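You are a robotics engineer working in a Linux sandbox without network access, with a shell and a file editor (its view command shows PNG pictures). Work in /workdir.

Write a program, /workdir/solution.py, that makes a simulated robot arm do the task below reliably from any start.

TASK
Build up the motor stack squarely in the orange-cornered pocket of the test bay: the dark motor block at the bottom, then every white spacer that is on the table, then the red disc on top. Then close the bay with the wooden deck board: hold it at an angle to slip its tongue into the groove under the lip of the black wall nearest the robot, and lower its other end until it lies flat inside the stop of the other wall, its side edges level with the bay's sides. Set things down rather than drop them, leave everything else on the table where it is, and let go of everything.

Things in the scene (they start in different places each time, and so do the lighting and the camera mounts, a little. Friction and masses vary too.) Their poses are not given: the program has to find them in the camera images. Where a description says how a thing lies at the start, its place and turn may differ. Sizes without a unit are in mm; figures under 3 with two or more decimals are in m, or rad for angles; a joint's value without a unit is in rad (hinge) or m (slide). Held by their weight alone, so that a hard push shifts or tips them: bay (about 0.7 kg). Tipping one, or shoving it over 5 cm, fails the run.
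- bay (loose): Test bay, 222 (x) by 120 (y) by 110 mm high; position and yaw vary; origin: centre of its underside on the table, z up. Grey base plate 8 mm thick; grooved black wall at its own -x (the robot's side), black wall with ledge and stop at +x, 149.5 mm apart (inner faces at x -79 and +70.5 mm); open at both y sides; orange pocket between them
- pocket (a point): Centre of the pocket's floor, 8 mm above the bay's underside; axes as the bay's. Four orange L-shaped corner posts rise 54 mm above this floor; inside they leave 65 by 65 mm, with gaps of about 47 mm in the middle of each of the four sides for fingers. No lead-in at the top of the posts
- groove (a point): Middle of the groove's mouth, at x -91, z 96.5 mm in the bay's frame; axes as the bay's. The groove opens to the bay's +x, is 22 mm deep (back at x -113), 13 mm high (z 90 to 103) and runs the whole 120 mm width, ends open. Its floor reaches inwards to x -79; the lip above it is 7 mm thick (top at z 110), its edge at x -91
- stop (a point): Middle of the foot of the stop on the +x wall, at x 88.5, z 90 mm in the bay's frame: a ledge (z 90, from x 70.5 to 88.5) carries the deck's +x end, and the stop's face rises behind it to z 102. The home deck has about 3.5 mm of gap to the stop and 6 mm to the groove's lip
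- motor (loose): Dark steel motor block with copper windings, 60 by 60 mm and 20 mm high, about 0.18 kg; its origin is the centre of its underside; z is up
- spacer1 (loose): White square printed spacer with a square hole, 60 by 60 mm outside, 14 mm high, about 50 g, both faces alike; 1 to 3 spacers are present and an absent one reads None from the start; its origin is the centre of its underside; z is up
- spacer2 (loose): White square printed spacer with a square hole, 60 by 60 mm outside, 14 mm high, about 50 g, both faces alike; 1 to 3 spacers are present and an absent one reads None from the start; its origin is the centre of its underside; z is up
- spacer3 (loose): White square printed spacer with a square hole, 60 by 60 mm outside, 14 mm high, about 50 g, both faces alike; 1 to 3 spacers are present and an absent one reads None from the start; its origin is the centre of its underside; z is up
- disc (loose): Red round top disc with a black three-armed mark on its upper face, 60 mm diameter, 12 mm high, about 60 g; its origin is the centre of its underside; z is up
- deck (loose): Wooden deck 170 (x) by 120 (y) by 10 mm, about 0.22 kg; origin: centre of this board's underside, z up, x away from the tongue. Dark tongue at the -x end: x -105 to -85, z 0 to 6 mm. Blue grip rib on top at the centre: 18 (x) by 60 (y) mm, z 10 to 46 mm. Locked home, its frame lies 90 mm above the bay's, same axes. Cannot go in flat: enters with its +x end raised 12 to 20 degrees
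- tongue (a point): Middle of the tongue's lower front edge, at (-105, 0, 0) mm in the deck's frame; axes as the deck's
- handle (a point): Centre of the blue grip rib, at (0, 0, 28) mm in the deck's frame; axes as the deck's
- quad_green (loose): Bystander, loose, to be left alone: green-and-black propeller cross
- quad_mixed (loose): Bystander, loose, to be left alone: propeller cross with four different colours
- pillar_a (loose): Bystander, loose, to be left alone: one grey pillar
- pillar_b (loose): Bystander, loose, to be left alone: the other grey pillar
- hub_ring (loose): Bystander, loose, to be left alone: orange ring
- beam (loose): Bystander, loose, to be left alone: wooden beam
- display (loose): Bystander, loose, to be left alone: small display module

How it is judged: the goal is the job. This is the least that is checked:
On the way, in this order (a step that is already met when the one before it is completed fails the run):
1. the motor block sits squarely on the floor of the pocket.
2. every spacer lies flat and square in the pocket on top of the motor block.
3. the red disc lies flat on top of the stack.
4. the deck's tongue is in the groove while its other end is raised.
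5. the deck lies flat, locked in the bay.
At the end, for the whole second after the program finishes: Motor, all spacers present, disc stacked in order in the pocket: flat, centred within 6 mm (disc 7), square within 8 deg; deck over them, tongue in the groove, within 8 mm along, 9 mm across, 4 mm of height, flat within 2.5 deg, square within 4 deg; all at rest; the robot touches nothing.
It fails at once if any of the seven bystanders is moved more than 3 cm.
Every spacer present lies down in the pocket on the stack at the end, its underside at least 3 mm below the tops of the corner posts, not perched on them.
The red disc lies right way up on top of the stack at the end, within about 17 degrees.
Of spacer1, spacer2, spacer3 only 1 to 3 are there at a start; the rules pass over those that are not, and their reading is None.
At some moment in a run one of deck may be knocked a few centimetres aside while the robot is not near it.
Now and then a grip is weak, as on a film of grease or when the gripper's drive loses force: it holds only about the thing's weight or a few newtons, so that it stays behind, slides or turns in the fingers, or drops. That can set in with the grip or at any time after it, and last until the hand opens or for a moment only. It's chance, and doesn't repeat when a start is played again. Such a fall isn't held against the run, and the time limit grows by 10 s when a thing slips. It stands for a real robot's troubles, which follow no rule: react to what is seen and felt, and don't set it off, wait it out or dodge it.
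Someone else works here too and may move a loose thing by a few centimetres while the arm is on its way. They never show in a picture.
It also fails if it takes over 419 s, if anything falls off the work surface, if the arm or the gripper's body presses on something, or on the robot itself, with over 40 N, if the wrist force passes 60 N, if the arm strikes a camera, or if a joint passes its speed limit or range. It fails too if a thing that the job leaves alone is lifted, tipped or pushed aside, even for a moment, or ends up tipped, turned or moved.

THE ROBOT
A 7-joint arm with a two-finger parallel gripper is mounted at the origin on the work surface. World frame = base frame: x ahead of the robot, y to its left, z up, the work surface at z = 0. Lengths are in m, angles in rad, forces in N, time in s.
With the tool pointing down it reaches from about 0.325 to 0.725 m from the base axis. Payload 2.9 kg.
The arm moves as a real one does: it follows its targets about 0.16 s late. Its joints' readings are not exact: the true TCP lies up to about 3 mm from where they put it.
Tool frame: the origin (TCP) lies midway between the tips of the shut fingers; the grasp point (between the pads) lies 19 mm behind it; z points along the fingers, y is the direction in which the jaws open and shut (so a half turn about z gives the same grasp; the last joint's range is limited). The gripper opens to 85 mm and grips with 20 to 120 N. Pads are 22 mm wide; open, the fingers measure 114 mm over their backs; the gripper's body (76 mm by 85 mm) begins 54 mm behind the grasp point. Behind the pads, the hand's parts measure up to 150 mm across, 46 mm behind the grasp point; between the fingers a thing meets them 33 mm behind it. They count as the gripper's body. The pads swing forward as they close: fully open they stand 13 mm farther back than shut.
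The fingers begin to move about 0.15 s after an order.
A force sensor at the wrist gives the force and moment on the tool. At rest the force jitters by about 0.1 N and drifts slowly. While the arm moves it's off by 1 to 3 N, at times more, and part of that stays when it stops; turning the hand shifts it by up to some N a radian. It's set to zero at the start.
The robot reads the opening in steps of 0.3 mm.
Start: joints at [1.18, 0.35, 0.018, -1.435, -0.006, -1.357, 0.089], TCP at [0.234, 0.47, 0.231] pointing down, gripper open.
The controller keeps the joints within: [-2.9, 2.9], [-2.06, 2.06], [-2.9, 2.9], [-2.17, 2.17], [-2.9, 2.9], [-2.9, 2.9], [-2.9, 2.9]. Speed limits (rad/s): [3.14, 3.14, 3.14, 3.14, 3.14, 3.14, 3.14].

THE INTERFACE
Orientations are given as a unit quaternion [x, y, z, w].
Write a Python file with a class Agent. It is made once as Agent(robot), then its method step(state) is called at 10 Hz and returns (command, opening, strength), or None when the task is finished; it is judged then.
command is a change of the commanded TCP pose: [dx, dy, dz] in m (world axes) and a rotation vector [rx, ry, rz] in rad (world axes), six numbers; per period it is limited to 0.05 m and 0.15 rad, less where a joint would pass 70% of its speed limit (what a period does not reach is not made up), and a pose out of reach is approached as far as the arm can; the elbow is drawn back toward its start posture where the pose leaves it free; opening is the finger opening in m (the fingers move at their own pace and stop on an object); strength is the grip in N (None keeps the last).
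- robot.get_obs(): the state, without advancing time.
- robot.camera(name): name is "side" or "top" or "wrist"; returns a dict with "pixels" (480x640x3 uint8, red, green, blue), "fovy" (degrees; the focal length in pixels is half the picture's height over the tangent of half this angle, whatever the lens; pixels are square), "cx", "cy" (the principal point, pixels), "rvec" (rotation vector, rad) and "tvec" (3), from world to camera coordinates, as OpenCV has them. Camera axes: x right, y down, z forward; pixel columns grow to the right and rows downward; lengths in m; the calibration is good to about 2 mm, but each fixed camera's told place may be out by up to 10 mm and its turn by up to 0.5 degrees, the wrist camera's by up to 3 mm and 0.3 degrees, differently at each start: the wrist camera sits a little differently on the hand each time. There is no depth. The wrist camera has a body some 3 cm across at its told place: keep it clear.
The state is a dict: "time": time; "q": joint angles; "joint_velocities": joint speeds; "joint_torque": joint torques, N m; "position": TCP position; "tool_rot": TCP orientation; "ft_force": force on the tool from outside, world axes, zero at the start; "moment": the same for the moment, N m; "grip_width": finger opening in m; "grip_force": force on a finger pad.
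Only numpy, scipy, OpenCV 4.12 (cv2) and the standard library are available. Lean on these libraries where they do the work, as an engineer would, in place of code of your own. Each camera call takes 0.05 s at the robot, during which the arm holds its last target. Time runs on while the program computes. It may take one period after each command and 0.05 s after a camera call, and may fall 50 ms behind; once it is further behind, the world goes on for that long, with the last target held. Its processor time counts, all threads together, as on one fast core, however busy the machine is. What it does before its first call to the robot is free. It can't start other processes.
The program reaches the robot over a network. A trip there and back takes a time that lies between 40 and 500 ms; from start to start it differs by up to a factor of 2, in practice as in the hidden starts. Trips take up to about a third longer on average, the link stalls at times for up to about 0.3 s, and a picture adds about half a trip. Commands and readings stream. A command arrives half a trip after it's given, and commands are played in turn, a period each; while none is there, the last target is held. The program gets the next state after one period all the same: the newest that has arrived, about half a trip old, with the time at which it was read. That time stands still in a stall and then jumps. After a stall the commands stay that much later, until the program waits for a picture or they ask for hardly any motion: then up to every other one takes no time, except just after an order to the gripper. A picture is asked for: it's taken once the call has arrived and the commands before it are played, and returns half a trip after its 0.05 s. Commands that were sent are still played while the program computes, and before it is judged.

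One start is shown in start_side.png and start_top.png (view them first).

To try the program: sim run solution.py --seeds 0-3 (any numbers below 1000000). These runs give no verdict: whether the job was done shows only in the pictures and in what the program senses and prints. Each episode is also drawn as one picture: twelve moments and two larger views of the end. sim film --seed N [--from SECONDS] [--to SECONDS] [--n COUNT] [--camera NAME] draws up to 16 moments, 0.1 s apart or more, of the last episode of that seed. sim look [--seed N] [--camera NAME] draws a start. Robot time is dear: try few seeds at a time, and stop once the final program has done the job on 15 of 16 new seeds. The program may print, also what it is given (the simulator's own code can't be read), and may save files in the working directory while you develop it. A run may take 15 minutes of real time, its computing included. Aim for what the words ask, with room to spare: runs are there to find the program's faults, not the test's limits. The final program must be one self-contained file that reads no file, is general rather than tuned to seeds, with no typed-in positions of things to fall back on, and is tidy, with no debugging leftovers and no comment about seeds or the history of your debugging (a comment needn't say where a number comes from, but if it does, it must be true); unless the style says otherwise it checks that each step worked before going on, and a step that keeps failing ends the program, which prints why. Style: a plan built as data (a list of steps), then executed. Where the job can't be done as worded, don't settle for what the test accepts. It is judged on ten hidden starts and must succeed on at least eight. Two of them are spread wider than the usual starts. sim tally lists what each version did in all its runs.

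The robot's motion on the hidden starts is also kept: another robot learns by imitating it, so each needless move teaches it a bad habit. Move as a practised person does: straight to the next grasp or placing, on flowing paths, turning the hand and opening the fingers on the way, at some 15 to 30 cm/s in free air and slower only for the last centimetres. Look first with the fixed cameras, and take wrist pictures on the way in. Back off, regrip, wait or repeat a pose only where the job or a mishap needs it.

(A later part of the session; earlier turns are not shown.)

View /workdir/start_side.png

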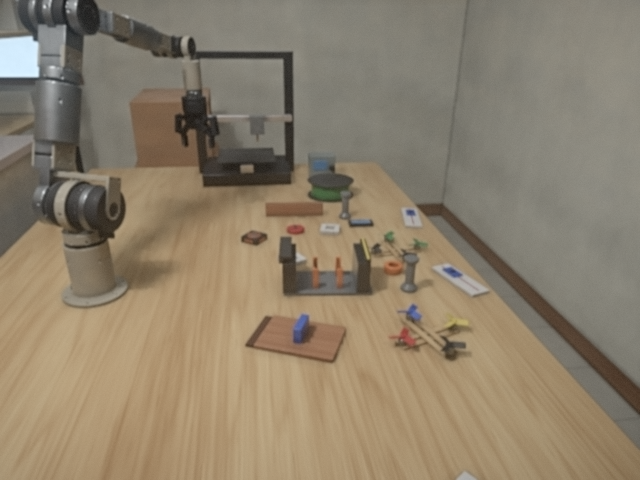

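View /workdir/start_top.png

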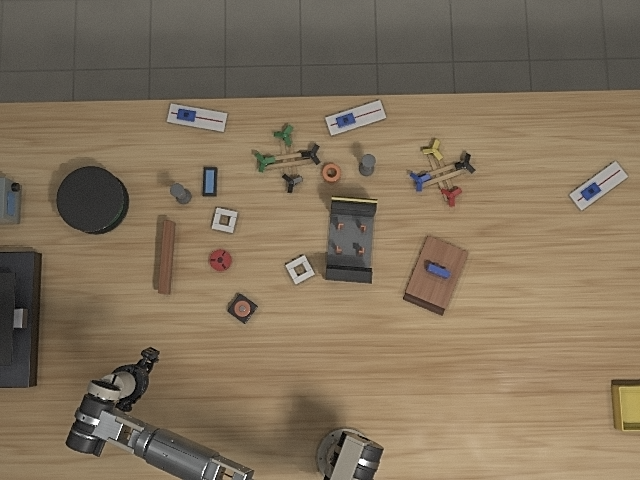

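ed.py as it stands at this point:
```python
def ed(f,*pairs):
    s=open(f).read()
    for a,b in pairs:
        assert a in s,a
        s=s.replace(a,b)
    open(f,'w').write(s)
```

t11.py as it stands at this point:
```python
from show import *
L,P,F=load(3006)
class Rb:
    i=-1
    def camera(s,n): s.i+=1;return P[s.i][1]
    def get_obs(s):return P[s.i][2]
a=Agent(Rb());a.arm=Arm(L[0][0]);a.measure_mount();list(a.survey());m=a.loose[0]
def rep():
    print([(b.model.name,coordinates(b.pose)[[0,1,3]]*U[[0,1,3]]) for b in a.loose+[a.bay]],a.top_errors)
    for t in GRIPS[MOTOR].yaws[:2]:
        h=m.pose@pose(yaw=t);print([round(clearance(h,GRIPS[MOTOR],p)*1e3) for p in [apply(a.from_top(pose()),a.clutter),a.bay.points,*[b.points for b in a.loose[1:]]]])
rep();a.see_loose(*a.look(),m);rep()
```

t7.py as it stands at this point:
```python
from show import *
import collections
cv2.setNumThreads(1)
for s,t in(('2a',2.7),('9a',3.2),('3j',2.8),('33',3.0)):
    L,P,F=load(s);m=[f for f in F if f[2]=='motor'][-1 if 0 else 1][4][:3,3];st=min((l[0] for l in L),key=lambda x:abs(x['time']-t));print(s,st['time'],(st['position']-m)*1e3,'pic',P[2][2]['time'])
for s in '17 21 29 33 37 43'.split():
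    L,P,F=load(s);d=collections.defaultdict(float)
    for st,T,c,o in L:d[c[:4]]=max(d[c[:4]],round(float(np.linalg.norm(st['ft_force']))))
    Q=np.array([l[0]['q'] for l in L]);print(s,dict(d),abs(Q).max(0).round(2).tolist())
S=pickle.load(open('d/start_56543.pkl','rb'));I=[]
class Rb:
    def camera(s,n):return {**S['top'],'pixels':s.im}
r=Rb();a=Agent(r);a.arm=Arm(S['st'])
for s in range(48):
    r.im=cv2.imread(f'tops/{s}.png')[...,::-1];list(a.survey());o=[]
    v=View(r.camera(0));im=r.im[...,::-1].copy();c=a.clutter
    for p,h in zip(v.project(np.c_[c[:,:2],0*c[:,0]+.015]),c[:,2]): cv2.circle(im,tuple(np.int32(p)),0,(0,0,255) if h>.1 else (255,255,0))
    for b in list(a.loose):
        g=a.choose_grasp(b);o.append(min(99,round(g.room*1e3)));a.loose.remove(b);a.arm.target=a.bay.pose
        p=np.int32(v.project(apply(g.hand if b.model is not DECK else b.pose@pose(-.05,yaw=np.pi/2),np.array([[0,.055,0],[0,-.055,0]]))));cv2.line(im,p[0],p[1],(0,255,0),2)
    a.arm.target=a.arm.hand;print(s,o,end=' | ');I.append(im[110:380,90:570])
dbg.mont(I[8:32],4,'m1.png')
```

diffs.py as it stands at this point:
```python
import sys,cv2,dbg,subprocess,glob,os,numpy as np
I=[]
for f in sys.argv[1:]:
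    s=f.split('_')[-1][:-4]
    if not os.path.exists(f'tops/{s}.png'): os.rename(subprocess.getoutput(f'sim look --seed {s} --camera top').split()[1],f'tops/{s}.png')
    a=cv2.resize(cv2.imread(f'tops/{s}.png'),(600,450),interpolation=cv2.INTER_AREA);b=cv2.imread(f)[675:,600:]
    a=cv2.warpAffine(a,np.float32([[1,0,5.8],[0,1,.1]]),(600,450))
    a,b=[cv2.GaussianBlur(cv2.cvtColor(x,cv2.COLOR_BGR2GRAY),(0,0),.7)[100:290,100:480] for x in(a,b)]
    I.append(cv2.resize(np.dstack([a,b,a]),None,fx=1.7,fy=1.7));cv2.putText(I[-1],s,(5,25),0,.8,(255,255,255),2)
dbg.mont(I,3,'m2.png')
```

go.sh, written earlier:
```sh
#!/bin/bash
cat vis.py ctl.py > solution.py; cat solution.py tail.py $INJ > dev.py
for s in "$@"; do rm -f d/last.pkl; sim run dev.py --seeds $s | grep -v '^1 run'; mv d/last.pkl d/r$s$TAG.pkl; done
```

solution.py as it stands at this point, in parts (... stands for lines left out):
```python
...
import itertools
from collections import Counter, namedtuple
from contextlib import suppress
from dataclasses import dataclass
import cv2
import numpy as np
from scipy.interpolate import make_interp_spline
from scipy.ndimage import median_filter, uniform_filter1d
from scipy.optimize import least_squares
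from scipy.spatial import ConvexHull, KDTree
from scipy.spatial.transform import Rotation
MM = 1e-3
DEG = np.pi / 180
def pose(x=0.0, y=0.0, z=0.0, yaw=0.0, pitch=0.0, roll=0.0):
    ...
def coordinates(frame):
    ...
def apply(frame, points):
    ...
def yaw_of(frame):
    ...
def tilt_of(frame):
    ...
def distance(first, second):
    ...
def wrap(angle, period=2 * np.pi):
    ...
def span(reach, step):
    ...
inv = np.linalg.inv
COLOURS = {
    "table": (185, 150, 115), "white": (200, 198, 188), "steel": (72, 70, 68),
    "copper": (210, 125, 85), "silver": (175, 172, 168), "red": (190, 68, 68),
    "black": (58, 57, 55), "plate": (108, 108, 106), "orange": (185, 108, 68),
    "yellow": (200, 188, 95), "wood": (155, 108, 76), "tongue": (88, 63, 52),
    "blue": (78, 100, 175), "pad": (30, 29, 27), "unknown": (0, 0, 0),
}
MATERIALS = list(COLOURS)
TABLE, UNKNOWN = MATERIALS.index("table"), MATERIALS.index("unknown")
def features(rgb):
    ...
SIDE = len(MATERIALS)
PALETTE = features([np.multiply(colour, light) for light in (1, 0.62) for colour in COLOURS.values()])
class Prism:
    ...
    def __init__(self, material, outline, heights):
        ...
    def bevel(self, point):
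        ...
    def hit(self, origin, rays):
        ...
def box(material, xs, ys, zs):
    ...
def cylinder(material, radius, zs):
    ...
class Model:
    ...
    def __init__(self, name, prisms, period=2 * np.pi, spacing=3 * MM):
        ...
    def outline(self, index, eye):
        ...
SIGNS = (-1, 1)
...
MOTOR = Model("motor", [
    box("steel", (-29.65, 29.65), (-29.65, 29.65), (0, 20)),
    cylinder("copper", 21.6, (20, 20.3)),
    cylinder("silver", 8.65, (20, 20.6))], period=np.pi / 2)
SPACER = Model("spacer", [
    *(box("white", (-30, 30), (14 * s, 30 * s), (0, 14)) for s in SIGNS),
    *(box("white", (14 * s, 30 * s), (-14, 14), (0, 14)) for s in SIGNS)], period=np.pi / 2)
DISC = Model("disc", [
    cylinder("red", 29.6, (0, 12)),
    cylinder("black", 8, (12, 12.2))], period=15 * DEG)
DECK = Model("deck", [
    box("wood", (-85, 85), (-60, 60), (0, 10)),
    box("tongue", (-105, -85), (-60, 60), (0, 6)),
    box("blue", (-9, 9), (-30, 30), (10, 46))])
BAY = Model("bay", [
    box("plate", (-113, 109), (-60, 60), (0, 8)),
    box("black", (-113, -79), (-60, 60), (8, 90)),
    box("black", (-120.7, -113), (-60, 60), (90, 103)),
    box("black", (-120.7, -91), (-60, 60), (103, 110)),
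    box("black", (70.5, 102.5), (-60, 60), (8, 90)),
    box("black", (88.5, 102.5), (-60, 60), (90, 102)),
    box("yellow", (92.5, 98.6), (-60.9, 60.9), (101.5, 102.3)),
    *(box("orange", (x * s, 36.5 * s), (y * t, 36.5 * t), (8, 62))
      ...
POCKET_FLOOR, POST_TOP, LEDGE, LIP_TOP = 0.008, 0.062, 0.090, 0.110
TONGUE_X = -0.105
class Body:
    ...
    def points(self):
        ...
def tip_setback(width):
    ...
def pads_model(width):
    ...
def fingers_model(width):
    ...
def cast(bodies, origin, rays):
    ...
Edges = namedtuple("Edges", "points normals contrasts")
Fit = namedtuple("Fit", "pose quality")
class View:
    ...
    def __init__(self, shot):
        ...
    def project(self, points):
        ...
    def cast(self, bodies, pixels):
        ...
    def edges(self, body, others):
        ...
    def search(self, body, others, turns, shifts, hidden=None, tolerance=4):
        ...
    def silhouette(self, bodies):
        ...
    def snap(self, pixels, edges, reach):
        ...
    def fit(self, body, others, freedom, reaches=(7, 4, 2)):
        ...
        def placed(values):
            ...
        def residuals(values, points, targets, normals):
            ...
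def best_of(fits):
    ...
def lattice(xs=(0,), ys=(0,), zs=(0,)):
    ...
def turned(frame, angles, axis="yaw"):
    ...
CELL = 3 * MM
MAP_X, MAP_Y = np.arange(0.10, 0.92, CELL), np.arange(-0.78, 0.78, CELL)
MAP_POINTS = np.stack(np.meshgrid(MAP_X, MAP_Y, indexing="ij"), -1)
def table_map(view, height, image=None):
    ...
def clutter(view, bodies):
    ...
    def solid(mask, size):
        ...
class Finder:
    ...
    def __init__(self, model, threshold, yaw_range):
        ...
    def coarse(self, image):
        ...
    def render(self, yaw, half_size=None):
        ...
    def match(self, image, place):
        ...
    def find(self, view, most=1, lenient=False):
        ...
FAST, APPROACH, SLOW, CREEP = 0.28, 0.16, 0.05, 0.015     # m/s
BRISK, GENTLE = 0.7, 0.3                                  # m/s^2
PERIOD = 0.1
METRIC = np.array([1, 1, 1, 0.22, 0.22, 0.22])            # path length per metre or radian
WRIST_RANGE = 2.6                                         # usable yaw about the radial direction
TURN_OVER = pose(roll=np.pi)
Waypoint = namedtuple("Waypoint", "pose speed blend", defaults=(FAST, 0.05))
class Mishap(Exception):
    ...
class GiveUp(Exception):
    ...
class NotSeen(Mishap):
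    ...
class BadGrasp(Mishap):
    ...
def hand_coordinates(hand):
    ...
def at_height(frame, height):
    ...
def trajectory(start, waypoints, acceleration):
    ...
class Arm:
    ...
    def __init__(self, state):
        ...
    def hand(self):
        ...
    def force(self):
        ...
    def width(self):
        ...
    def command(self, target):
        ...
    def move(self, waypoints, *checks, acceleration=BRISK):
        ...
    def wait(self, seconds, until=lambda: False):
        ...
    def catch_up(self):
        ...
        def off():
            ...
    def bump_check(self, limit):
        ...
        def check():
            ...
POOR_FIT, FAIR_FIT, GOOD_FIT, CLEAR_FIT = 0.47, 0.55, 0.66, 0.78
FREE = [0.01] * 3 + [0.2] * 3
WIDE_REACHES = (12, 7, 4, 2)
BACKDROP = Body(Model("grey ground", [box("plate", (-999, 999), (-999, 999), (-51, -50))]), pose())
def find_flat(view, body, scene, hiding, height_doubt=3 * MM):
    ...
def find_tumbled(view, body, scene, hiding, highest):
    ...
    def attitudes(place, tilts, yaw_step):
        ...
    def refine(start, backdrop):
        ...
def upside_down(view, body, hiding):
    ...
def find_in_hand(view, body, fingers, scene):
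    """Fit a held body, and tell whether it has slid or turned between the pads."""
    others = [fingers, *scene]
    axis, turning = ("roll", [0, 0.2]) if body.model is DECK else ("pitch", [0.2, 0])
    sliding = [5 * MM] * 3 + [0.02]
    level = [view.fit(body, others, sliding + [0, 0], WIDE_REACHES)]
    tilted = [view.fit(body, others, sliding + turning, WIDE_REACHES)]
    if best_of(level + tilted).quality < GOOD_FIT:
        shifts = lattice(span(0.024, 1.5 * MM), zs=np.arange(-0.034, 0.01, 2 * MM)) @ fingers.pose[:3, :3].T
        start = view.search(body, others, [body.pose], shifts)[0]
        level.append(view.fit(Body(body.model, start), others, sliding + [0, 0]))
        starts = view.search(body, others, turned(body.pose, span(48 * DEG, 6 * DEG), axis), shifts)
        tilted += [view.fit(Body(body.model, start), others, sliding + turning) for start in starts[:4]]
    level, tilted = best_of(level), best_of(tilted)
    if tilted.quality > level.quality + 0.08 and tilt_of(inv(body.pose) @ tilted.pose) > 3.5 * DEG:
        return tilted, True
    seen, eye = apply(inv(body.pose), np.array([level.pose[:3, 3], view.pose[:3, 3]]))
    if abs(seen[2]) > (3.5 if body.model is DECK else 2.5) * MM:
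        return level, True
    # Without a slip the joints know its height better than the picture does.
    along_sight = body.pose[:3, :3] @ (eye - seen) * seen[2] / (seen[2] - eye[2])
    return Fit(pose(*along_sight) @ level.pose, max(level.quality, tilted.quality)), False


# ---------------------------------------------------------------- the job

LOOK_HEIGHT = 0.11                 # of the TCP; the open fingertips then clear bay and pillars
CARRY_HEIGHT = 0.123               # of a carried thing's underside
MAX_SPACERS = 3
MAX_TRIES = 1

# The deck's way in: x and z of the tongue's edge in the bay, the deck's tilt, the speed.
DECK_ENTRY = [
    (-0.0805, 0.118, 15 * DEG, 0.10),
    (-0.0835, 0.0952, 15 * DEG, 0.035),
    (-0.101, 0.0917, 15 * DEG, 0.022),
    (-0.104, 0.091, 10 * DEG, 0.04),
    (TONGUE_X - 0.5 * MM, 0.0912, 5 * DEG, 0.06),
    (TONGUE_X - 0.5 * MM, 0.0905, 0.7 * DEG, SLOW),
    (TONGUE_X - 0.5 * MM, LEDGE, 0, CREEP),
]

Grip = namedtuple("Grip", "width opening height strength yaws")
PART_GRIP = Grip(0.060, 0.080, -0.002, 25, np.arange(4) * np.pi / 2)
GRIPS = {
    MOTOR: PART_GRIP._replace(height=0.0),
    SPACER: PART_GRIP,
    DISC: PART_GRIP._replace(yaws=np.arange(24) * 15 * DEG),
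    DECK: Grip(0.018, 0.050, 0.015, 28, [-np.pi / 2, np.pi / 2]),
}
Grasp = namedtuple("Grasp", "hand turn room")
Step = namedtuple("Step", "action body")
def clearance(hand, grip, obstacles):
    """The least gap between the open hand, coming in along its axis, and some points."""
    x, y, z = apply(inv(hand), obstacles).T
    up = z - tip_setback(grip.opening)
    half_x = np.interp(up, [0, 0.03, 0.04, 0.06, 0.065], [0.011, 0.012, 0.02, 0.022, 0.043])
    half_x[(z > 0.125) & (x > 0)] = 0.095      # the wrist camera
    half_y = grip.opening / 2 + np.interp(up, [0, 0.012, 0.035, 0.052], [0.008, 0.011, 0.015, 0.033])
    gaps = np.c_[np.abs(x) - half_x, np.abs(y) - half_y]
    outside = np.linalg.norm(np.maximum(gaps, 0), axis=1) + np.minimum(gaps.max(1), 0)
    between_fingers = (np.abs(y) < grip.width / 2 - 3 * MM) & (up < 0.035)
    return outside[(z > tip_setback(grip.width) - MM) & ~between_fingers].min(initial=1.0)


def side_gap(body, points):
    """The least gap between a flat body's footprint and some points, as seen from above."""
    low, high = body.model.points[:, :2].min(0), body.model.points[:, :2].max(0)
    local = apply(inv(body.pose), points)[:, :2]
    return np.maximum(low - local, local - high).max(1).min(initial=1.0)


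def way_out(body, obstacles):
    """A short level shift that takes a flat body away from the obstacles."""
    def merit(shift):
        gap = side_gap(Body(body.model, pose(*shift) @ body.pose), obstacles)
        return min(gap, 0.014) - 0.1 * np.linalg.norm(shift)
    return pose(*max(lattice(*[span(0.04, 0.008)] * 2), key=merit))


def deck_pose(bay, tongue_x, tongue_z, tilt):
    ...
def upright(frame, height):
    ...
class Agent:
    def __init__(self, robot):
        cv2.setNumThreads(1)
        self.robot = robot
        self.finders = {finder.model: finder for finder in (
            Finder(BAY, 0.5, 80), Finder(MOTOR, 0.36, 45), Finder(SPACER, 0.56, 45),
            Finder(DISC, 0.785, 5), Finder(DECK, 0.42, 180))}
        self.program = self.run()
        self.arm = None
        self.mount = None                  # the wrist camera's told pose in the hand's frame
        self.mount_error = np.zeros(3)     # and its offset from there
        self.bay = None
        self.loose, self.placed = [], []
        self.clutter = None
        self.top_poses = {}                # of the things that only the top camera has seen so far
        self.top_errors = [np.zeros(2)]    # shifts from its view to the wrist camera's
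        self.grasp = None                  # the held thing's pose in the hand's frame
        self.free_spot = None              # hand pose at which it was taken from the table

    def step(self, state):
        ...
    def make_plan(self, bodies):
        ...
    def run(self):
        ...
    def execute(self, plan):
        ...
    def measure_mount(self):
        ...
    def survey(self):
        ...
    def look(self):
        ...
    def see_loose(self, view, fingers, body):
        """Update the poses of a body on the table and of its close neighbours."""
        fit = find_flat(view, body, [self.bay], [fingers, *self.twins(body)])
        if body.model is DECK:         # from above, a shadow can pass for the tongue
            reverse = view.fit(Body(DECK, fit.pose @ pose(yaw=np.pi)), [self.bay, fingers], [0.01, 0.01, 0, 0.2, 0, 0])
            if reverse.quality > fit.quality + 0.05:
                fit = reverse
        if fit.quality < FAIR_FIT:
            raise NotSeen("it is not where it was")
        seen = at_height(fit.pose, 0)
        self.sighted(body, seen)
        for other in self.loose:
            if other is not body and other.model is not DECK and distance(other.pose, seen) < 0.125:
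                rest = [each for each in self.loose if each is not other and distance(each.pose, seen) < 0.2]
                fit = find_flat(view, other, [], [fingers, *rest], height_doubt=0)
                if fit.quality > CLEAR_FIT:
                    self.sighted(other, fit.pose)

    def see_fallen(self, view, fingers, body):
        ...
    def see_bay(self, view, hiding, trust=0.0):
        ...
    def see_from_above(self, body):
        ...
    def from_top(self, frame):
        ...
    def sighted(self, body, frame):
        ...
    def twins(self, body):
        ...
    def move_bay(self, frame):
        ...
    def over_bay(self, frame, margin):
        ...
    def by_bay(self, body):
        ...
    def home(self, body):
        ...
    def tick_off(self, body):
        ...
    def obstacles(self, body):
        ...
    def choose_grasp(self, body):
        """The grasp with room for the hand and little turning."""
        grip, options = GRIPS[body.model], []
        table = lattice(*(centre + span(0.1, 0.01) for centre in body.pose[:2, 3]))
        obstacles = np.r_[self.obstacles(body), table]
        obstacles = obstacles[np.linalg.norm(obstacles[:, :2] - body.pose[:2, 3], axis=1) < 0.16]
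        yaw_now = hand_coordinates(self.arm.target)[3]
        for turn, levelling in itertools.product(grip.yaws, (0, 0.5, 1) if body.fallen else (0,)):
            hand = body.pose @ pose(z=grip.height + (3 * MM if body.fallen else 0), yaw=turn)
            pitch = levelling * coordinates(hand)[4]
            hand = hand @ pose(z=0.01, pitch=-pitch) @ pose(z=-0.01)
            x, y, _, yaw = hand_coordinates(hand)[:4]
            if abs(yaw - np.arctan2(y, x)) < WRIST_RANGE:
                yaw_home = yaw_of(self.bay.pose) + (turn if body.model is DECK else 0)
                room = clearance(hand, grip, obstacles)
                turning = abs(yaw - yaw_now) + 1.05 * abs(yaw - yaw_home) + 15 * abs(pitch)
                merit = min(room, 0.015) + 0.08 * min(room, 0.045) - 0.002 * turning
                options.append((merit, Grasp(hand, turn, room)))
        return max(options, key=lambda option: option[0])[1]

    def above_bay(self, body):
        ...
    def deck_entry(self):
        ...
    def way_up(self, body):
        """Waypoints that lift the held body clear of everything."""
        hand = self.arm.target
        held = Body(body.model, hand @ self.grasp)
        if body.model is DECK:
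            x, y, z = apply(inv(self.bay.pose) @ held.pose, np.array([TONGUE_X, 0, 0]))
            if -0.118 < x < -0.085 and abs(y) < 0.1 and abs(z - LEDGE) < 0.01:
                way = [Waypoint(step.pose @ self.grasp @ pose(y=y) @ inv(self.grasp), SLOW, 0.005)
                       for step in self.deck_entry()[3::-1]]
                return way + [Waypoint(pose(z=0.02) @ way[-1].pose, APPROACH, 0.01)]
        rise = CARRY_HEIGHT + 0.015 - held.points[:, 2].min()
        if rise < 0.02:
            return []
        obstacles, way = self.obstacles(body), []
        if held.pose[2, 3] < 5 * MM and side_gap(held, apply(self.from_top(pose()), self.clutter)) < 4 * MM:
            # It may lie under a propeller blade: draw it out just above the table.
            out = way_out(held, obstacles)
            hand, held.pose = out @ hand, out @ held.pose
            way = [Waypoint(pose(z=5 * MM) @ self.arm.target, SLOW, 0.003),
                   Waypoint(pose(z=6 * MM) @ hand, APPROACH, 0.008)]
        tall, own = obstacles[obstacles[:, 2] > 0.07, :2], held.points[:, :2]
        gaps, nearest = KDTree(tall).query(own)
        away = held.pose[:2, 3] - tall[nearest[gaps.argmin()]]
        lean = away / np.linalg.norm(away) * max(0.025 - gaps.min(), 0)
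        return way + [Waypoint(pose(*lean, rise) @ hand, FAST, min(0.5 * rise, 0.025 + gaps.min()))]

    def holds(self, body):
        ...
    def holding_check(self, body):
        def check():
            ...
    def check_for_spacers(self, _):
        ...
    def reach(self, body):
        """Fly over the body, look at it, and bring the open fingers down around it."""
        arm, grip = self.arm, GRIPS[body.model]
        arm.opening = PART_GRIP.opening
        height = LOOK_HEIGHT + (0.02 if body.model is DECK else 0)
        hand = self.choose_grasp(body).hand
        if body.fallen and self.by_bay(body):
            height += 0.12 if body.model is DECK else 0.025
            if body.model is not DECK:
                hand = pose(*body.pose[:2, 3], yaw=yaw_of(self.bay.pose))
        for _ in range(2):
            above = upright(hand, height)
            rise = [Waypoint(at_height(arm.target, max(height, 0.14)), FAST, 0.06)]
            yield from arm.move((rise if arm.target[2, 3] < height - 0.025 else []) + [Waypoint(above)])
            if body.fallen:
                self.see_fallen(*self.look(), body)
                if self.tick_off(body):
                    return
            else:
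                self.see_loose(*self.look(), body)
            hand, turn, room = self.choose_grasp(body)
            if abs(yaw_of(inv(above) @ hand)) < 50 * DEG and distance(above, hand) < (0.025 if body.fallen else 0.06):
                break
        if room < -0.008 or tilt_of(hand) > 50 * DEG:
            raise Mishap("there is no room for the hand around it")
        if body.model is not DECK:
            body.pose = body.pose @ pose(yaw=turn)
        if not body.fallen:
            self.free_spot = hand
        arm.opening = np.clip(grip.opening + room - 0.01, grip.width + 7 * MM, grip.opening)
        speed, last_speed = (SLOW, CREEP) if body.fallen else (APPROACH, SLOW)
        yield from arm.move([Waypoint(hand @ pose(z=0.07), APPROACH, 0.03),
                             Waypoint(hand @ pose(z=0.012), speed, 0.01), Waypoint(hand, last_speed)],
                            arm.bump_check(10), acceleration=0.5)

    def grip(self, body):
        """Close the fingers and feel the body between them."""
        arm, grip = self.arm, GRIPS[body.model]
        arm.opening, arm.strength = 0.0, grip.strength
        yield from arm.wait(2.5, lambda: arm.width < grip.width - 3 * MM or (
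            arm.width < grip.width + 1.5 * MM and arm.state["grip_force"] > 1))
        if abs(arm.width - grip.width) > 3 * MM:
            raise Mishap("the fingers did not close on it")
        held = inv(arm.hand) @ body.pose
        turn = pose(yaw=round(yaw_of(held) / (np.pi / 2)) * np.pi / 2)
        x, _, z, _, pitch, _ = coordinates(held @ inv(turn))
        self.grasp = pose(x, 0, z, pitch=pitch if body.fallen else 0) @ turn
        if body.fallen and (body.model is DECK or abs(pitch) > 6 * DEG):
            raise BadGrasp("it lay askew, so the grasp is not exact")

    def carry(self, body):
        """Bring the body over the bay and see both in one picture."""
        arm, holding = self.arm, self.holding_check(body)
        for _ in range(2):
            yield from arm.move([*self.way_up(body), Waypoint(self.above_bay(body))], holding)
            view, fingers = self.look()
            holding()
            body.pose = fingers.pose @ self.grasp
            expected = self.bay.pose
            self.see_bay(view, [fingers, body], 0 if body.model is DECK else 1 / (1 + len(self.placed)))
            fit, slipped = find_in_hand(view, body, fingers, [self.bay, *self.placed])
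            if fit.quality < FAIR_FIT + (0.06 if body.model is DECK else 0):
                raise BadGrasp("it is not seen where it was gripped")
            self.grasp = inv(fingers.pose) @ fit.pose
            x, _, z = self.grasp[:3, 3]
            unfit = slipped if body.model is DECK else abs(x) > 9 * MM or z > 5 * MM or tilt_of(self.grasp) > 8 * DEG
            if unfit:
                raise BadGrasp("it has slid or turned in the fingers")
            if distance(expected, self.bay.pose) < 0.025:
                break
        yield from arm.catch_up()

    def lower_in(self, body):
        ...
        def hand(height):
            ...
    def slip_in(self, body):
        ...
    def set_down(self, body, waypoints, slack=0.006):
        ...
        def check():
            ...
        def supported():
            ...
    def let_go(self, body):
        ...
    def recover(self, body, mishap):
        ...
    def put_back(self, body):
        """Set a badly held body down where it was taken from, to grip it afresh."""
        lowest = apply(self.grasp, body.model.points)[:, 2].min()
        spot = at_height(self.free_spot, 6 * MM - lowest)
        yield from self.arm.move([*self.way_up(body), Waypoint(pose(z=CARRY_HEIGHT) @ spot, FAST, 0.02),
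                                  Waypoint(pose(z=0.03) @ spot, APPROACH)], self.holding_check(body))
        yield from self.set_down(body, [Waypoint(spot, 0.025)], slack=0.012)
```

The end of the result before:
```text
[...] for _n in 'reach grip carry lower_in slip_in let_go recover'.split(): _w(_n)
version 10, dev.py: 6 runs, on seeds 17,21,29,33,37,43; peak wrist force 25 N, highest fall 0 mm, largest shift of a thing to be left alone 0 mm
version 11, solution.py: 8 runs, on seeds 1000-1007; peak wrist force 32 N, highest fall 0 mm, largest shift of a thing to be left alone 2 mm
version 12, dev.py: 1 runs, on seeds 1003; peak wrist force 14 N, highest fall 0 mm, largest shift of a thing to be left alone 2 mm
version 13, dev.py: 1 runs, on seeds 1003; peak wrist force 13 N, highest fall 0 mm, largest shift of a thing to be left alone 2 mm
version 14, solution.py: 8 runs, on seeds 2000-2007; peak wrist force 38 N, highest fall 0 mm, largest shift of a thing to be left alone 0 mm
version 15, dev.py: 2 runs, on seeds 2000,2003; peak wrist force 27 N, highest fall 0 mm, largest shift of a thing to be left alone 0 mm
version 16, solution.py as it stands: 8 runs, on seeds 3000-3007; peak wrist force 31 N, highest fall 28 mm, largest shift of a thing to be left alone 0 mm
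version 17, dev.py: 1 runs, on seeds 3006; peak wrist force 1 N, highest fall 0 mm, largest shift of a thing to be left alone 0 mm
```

```bash
cd /workdir && cat > e.py <<'EOF'
from ed import ed
ed('ctl.py',
('''"width opening height strength yaws")
PART_GRIP = Grip(0.060, 0.080, -0.002, 25, np.arange(4) * np.pi / 2)''',
'''"width opening height strength yaws shifts")
PART_GRIP = Grip(0.060, 0.080, -0.002, 25, np.arange(4) * np.pi / 2, [0, -0.006, 0.006, -0.018, 0.018])'''),
('yaws=np.arange(24) * 15 * DEG),','yaws=np.arange(24) * 15 * DEG, shifts=[0]),'),
('[-np.pi / 2, np.pi / 2]),','[-np.pi / 2, np.pi / 2], [0]),'),
('0.022, 0.043])','0.022, 0.040])'),
('''"""The grasp with room for the hand and little turning."""''','''"""The grasp with room for the hand and little turning; off centre only for want of room."""'''),
('''for turn, levelling in itertools.product(grip.yaws, (0, 0.5, 1) if body.fallen else (0,)):
            hand = body.pose @ pose(z=grip.height + (3 * MM if body.fallen else 0), yaw=turn)
''','''for turn, shift, levelling in itertools.product(grip.yaws, grip.shifts, (0, 0.5, 1) if body.fallen else (0,)):
            hand = body.pose @ pose(z=grip.height + (3 * MM if body.fallen else 0), yaw=turn) @ pose(shift)
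'''),
('''room = clearance(hand, grip, obstacles)
''','''room = clearance(hand, grip, obstacles)
                useful = min(room, 3 * MM) - 0.25 * abs(shift) if shift else room
'''),
('merit = min(room, 0.015) + 0.08 * min(room, 0.045)','merit = min(useful, 0.015) + 0.08 * min(useful, 0.045)'),
)
EOF
python3 e.py; cat vis.py ctl.py > solution.py; cat >> t11.py <<'EOF'
for t in GRIPS[MOTOR].yaws:
  print([round(clearance(m.pose@pose(yaw=t)@pose(s),GRIPS[MOTOR],a.obstacles(m))*1e3) for s in GRIPS[MOTOR].shifts])
g=a.choose_grasp(m);print(g.room,coordinates(inv(g.hand)@m.pose))
import matplotlib;matplotlib.use('Agg');import matplotlib.pyplot as plt
o=apply(inv(m.pose),a.obstacles(m))*1e3;plt.figure(figsize=(7,7));plt.scatter(o[:,0],o[:,1],c=o[:,2],s=6);plt.plot([-30,30,30,-30,-30],[-30,-30,30,30,-30]);plt.axis([-150,150,-150,150]);plt.grid();plt.savefig('m1.png')
EOF
python3 t11.py
```

```text
[('motor', array([594.4, 361.3,  19.6])), ('spacer', array([636.1, 243.9, -32.5])), ('disc', array([481.1, 211.3,  -8.8])), ('deck', array([ 417. , -319.9,   -8.1])), ('bay', array([517.7,  -2.5,  -3.5]))] [array([0., 0.])]
[27, 226, 34, 127, 592]
[-6, 252, 97, 113, 607]
[('motor', array([621.2, 385.7,  18.4])), ('spacer', array([636.1, 243.9, -32.5])), ('disc', array([481.1, 211.3,  -8.8])), ('deck', array([ 417. , -319.9,   -8.1])), ('bay', array([517.7,  -2.5,  -3.5]))] [array([0., 0.])]
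[-7, 251, 51, 162, 620]
[-37, 273, 87, 149, 636]
[-7, -1, -13, 11, -25]
[-37, -35, -39, -26, -37]
[-7, -13, -1, -25, 11]
[-37, -39, -35, -37, -26]
0.011462126912009242 [ 0.  0.  0. -0.  0.  0.]
Traceback (most recent call last):
  File "/workdir/t11.py", line 16, in <module>
    import matplotlib;matplotlib.use('Agg');import matplotlib.pyplot as plt
    ^^^^^^^^^^^^^^^^^
ModuleNotFoundError: No module named 'matplotlib'
```

```bash
cd /workdir && sed -i '/matplotlib/d;/plt\./d' t11.py && cat >> t11.py <<'EOF'
o=apply(inv(m.pose),a.obstacles(m))*1e3;im=np.full((600,600,3),255,np.uint8)
for x,y,z in o: cv2.circle(im,(int(300+2*x),int(300-2*y)),2,(0,0,255) if z>100 else (255,0,0),-1)
cv2.rectangle(im,(240,240),(360,360),0);w=P[2][1]['pixels'][...,::-1]
cv2.imwrite('m1.png',np.hstack([im[60:540],w]))
EOF
python3 t11.py >/dev/null
```

View /workdir/m1.png

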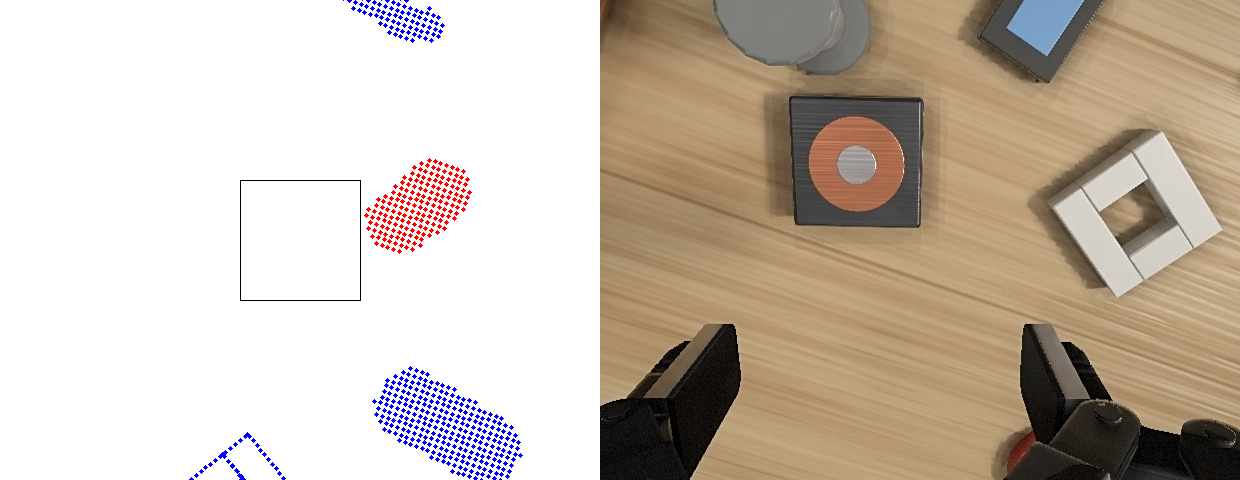

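```bash
cd /workdir && cat > e.py <<'EOF'
from ed import ed
ed('ctl.py',
('distance(other.pose, seen) < 0.125:','distance(other.pose, seen) < radius:'),
('''        self.sighted(body, seen)
        for other''','''        self.sighted(body, seen)
        radius = 0.125 if len(self.top_errors) > 1 else 0.17
        for other'''),
('distance(each.pose, seen) < 0.2]','distance(each.pose, seen) < 0.22]'),
('''def way_out(body, obstacles):''','''def way_out(body, obstacles, wanted_gap):'''),
('min(gap, 0.014) - 0.1','min(gap, wanted_gap) - 0.1'),
('way_out(held, obstacles)','way_out(held, obstacles, 0.014)'),
('''            self.free_spot = hand
''','''            hemmed_in = distance(hand, body.pose) > OFF_CENTRE
            self.free_spot = way_out(body, self.obstacles(body), 0.03) @ hand if hemmed_in else hand
'''),
('# hand pose at which it was taken from the table','# hand pose at which it can be set down again'),
('MAX_SPACERS = 3\n','OFF_CENTRE = 0.009                 # the most with which the fingers still pass between the posts\nMAX_SPACERS = 3\n'),
('''            unfit = slipped if body.model is DECK else abs(x) > 9 * MM or z > 5 * MM or tilt_of(self.grasp) > 8 * DEG
            if unfit:
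''','''            unfit = abs(x) > OFF_CENTRE or z > 5 * MM or tilt_of(self.grasp) > 8 * DEG
            if slipped if body.model is DECK else unfit:
'''),
('''so the grasp is not exact")
''','''so the grasp is not exact")
        if abs(x) > OFF_CENTRE:
            raise BadGrasp("it is hemmed in and could only be gripped by its edge")
'''),
('''"""Set a badly held body down where it was taken from, to grip it afresh."""
        lowest = apply(self.grasp, body.model.points)[:, 2].min()
        spot = at_height(self.free_spot, 6 * MM - lowest)
        yield from self.arm.move([*self.way_up(body), Waypoint(pose(z=CARRY_HEIGHT) @ spot, FAST, 0.02),
                                  Waypoint(pose(z=0.03) @ spot, APPROACH)], self.holding_check(body))
''','''"""Set a badly held body down on its free spot, to grip it afresh."""
        lowest = apply(self.grasp, body.model.points)[:, 2].min()
        hand, spot = self.arm.target, at_height(self.free_spot, 6 * MM - lowest)
        if hand[2, 3] < spot[2, 3] and distance(hand, spot) < 0.06:
            way = [Waypoint(pose(z=0.01) @ hand, SLOW, 0.005), Waypoint(pose(z=3 * MM) @ spot, APPROACH)]
        else:
            way = [*self.way_up(body), Waypoint(pose(z=CARRY_HEIGHT) @ spot, FAST, 0.02),
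                   Waypoint(pose(z=0.03) @ spot, APPROACH)]
        yield from self.arm.move(way, self.holding_check(body))
'''),
)
EOF
python3 e.py; ./go.sh 3006; python3 t11.py; python3 forces.py 3006; sim tally | tail -1; sed -i '3,9d' t7.py; head -5 t7.py
```

```text
seed 3006: ran (52.93 s, 3.02 s of it while the program computed)
  peaks (forces smoothed over 0.04 s; joint_speed as a share of its limit): {'wrist_N': 18.02, 'joint_speed': 0.4}; upsets: ['motor was moved 27 mm at 3.1 s', 'deck knocked at 23.3 s']
  printed:
    Done: the stack is built and the deck is home.
seed 3006 drawn, picture: /workdir/pics/film_52_3006.png
[('motor', array([594.4, 361.3,  19.6])), ('spacer', array([636.1, 243.9, -32.5])), ('disc', array([481.1, 211.3,  -8.8])), ('deck', array([ 417. , -319.9,   -8.1])), ('bay', array([517.7,  -2.5,  -3.5]))] [array([0., 0.])]
[27, 226, 34, 127, 592]
[-6, 252, 97, 113, 607]
[('motor', array([621.2, 385.6,  18.3])), ('spacer', array([641.4, 250.8, -32.6])), ('disc', array([483.8, 214.7,  -8.8])), ('deck', array([ 419.6, -316.5,   -8.1])), ('bay', array([520.3,   0.9,  -3.5]))] [array([0., 0.]), array([0., 0.])]
[-3, 248, 44, 158, 616]
[-33, 270, 88, 144, 632]
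[-3, 3, -9, 15, -21]
[-33, -31, -35, -23, -36]
[-3, -9, 3, -21, 15]
[-33, -35, -31, -36, -23]
0.003027438294318764 [0. 0. 0. 0. 0. 0.]
seed 3006
 lower_in:motor   2.7s creep0 dF [0.5 0.9 0.9] err [ 1.1 -1.   1.9] z 8.6 Fz 12.9
 lower_in:spacer  2.3s creep0 dF [1.3 0.5 0.5] err [ 0.7 -1.   1.8] z 28.5 Fz 10.5
 lower_in:disc    2.0s creep0 dF [5.  5.6 2.6] err [ 0.2 -0.9  1.4] z 42.1 Fz 5.1
 slip_in:deck     3.9s creep0 dF [0.6 0.9 0.6] err [ 0.4 -0.9  1.5] z 90.2 Fz 5.3
  Q rea.mot=0.85 car.bay=0.90 car.mot=0.85 let.mot=0.91 rea.spa=0.98 car.spa=0.86 let.spa=0.87 rea.dis=0.98 car.dis=0.89 let.dis=0.93 rea.dec=0.88 car.dec=0.91 let.bay=0.80 let.dec=0.97
  inhand [[0.7, 0.0, 0.0, 0.0], [0.8, 0.1, 0.2, -1.3], [1.7, 0.0, -0.1, 0.0], [1.3, 0.1, -0.7, 0.8], [1.6, 0.0, 0.6, 0.0], [1.4, 0.0, 0.3, 0.4], [-0.4, -0.7, -0.1, 0.0], [-0.4, -0.7, -0.3, 0.0]]
  end [[1.9, -0.6, 0.6, -0.6, -1.6], [0.2, -0.7, -0.5, 0.0, 0.5], [0.5, -0.7, 0.4, 0.9, 0.1], [-0.3, 0.0, 0.0, 0.2, 0.0], [0.4, -0.2, -0.9, -0.0, -0.3]]
  tongue 82/109.8/15 82/104.2/15 84/97.7/15 88/94.0/15 93/91.4/15 97/91.9/15 99/91.8/15 103/92.1/13 104/91.5/11 104/91.1/9 105/91.0/6 105/90.8/3 105/90.3/2
The program as it stands hasn't run.
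from show import *
import collections
S=pickle.load(open('d/start_56543.pkl','rb'));I=[]
class Rb:
    def camera(s,n):return {**S['top'],'pixels':s.im}
```

```bash
cd /workdir && cat > inj2.py <<'EOF'

_cg=_A.choose_grasp; _done=set()
def _c(s,b):
    g=GRIPS[b.model]
    if b.model in (MOTOR,SPACER):
        if s.cur.startswith('recover'): _done.add(b)
        GRIPS[b.model]=g._replace(shifts=[0.006 if b in _done else (-0.018 if b.model is MOTOR else 0.018)])
    r=_cg(s,b); GRIPS[b.model]=g; return r
Agent.choose_grasp=_c
_pb=_A.put_back
def _p(s,b):
    _done.add(b); s.free_spot=pose(-0.02)@s.free_spot; return _pb(s,b)
Agent.put_back=_p
EOF
INJ=inj2.py TAG=x ./go.sh 3006; python3 forces.py 3006x; sim tally | tail -3; python3 t7.py
```

```text
seed 3006: ran (71.76 s, 3.49 s of it while the program computed)
  peaks (forces smoothed over 0.04 s; joint_speed as a share of its limit): {'wrist_N': 15.42, 'joint_speed': 0.4}; upsets: ['motor was moved 27 mm at 3.1 s', 'deck knocked at 23.3 s']
  printed:
    Mishap at 7.1 s in grip (motor): it is hemmed in and could only be gripped by its edge
    Mishap at 27.9 s in grip (spacer): it is hemmed in and could only be gripped by its edge
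    Done: the stack is built and the deck is home.
seed 3006 drawn, picture: /workdir/pics/film_53_3006.png
seed 3006x
 lower_in:motor   2.7s creep0 dF [0.9 0.7 1.2] err [ 0.6 -0.9  1.8] z 8.4 Fz 8.3
 lower_in:spacer  2.2s creep0 dF [0.7 0.6 0.7] err [ 0.3 -0.9  1.9] z 28.6 Fz 3.3
 lower_in:disc    2.0s creep0 dF [0.6 0.5 1. ] err [ 0.2 -0.9  1.4] z 42.1 Fz 6.7
 slip_in:deck     3.9s creep0 dF [1.1 1.7 0.6] err [ 0.3 -0.9  1.5] z 90.2 Fz 5.0
  Q rea.mot=0.90 car.bay=0.91 car.mot=0.94 let.mot=0.88 rea.spa=0.98 car.spa=0.88 let.spa=0.86 rea.dis=0.98 car.dis=0.88 let.dis=0.92 rea.dec=0.84 car.dec=0.90 let.bay=0.82 let.dec=0.97
  inhand [[1.1, 0.1, -0.1, 0.0], [0.7, 0.1, -0.3, 1.8], [1.4, 0.0, -0.2, 0.0], [1.0, 0.1, -0.8, 0.8], [1.6, 0.0, 0.9, 0.0], [1.4, 0.0, 0.6, 0.7], [-0.4, -0.7, -0.0, 0.0], [-0.4, -0.7, -0.4, 0.0]]
  end [[1.7, -0.7, 0.6, -0.1, -1.2], [0.1, -0.7, -0.9, 0.0, 0.5], [0.9, -0.7, 0.4, 0.8, 0.1], [-0.3, 0.1, 0.0, 0.2, 0.0], [0.4, -0.1, -0.9, -0.0, -0.3]]
  tongue 81/111.1/15 82/104.7/15 83/100.1/15 87/94.6/15 92/91.5/15 96/91.9/15 98/91.8/15 103/92.1/13 104/91.6/11 104/91.1/9 105/91.1/6 105/90.8/3 105/90.5/2
version 18, dev.py: 1 runs, on seeds 3006; peak wrist force 18 N, highest fall 0 mm, largest shift of a thing to be left alone 0 mm
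version 19, dev.py: 1 runs, on seeds 3006; peak wrist force 15 N, highest fall 0 mm, largest shift of a thing to be left alone 0 mm
The program as it stands hasn't run.
0 [48, 55, 99, 39, 99] | 1 [77, 57, 99, 99] | 2 [55, 60, 99, 35, 99] | 3 [60, 49, 35, 99] | 4 [38, 30, 32, 24, 99] | 5 [99, 99, 65, 40, 44, 93] | 6 [32, 99, 35, 99] | 7 [91, 63, 24, 61, 91] | 8 [69, 66, 62, 99, 76, 99] | 9 [58, 37, 51, 38, 99, 99] | 10 [54, 63, 42, 13, 99, 99] | 11 [74, 23, 57, 21, 21, 99] | 12 [24, 77, 74, 26, 99, 99] | 13 [49, 99, 63, 47, 55, 99] | 14 [23, 81, 57, 71, 33, 99] | 15 [26, 51, 29, 45, 99, 99] | 16 [54, 58, 99, 99, 99] | 17 [54, 83, 13, 17, 99, 99] | 18 [35, 65, 40, 37, 99, 99] | 19 [50, 79, 50, 99] | 20 [47, 53, 45, 89, 99] | 21 [61, 15, 46, 39, 26, 99] | 22 [74, 99, 35, 16, 99] | 23 [48, 63, 50, 99, 27, 99] | 24 [99, 45, 20, 99] | 25 [99, 70, 31, 99] | 26 [41, 23, 59, 99, 99, 70] | 27 [59, 99, 44, 14, 27, 99] | 28 [48, 44, 36, 21, 99, 99] | 29 [47, 49, 99, 90, 99] | 30 [28, 56, 76, 99, 99] | 31 [41, 44, 47, 54, 99, 99] | 32 [78, 58, 32, 98] | 33 [34, 95, 47, 27, 17, 99] | 34 [44, 72, 60, 99, 35, 61] | 35 [49, 99, 39, 37, 63, 99] | 36 [75, 17, 53, 99] | 37 [27, 72, 69, 29, 99, 87] | 38 [33, 99, 49, 99] | 39 [51, 13, 36, 67, 99] | 40 [77, 32, 34, 24, 99, 99] | 41 [77, 64, 25, 99] | 42 [89, 99, 55, 74, 37, 99] | 43 [72, 99, 49, 16, 99] | 44 [75, 38, 99, 99] | 45 [99, 61, 96, 38, 60, 99] | 46 [60, 61, 42, 57, 38, 98] | 47 [43, 99, 27, 22, 97] |
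```

```bash
cd /workdir && ./go.sh 1003; sim tally; python3 diffs.py $(ls -t pics/film_*_1003.png | head -1)
```

View /workdir/m2.png

```text
seed 1003: ran (48.73 s, 3.08 s of it while the program computed)
  peaks (forces smoothed over 0.04 s; joint_speed as a share of its limit): {'wrist_N': 13.16, 'joint_speed': 0.47}; upsets: ['motor was moved 34 mm at 3.1 s', 'deck knocked at 33.4 s']
  printed:
    Done: the stack is built and the deck is home.
seed 1003 drawn, picture: /workdir/pics/film_54_1003.png
versions 1-7: 13 runs
version 8, dev.py: 1 runs, on seeds 3; peak wrist force 20 N, highest fall 40 mm, largest shift of a thing to be left alone 0 mm
version 9, dev.py: 2 runs, on seeds 3,6; peak wrist force 52 N, highest fall 67 mm, largest shift of a thing to be left alone 0 mm
version 10, dev.py: 6 runs, on seeds 17,21,29,33,37,43; peak wrist force 25 N, highest fall 0 mm, largest shift of a thing to be left alone 0 mm
version 11, solution.py: 8 runs, on seeds 1000-1007; peak wrist force 32 N, highest fall 0 mm, largest shift of a thing to be left alone 2 mm
version 12, dev.py: 1 runs, on seeds 1003; peak wrist force 14 N, highest fall 0 mm, largest shift of a thing to be left alone 2 mm
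version 13, dev.py: 1 runs, on seeds 1003; peak wrist force 13 N, highest fall 0 mm, largest shift of a thing to be left alone 2 mm
version 14, solution.py: 8 runs, on seeds 2000-2007; peak wrist force 38 N, highest fall 0 mm, largest shift of a thing to be left alone 0 mm
version 15, dev.py: 2 runs, on seeds 2000,2003; peak wrist force 27 N, highest fall 0 mm, largest shift of a thing to be left alone 0 mm
version 16, solution.py: 8 runs, on seeds 3000-3007; peak wrist force 31 N, highest fall 28 mm, largest shift of a thing to be left alone 0 mm
version 17, dev.py: 1 runs, on seeds 3006; peak wrist force 1 N, highest fall 0 mm, largest shift of a thing to be left alone 0 mm
version 18, dev.py: 2 runs, on seeds 1003,3006; peak wrist force 18 N, highest fall 0 mm, largest shift of a thing to be left alone 2 mm
version 19, dev.py: 1 runs, on seeds 3006; peak wrist force 15 N, highest fall 0 mm, largest shift of a thing to be left alone 0 mm
The program as it stands hasn't run.
```

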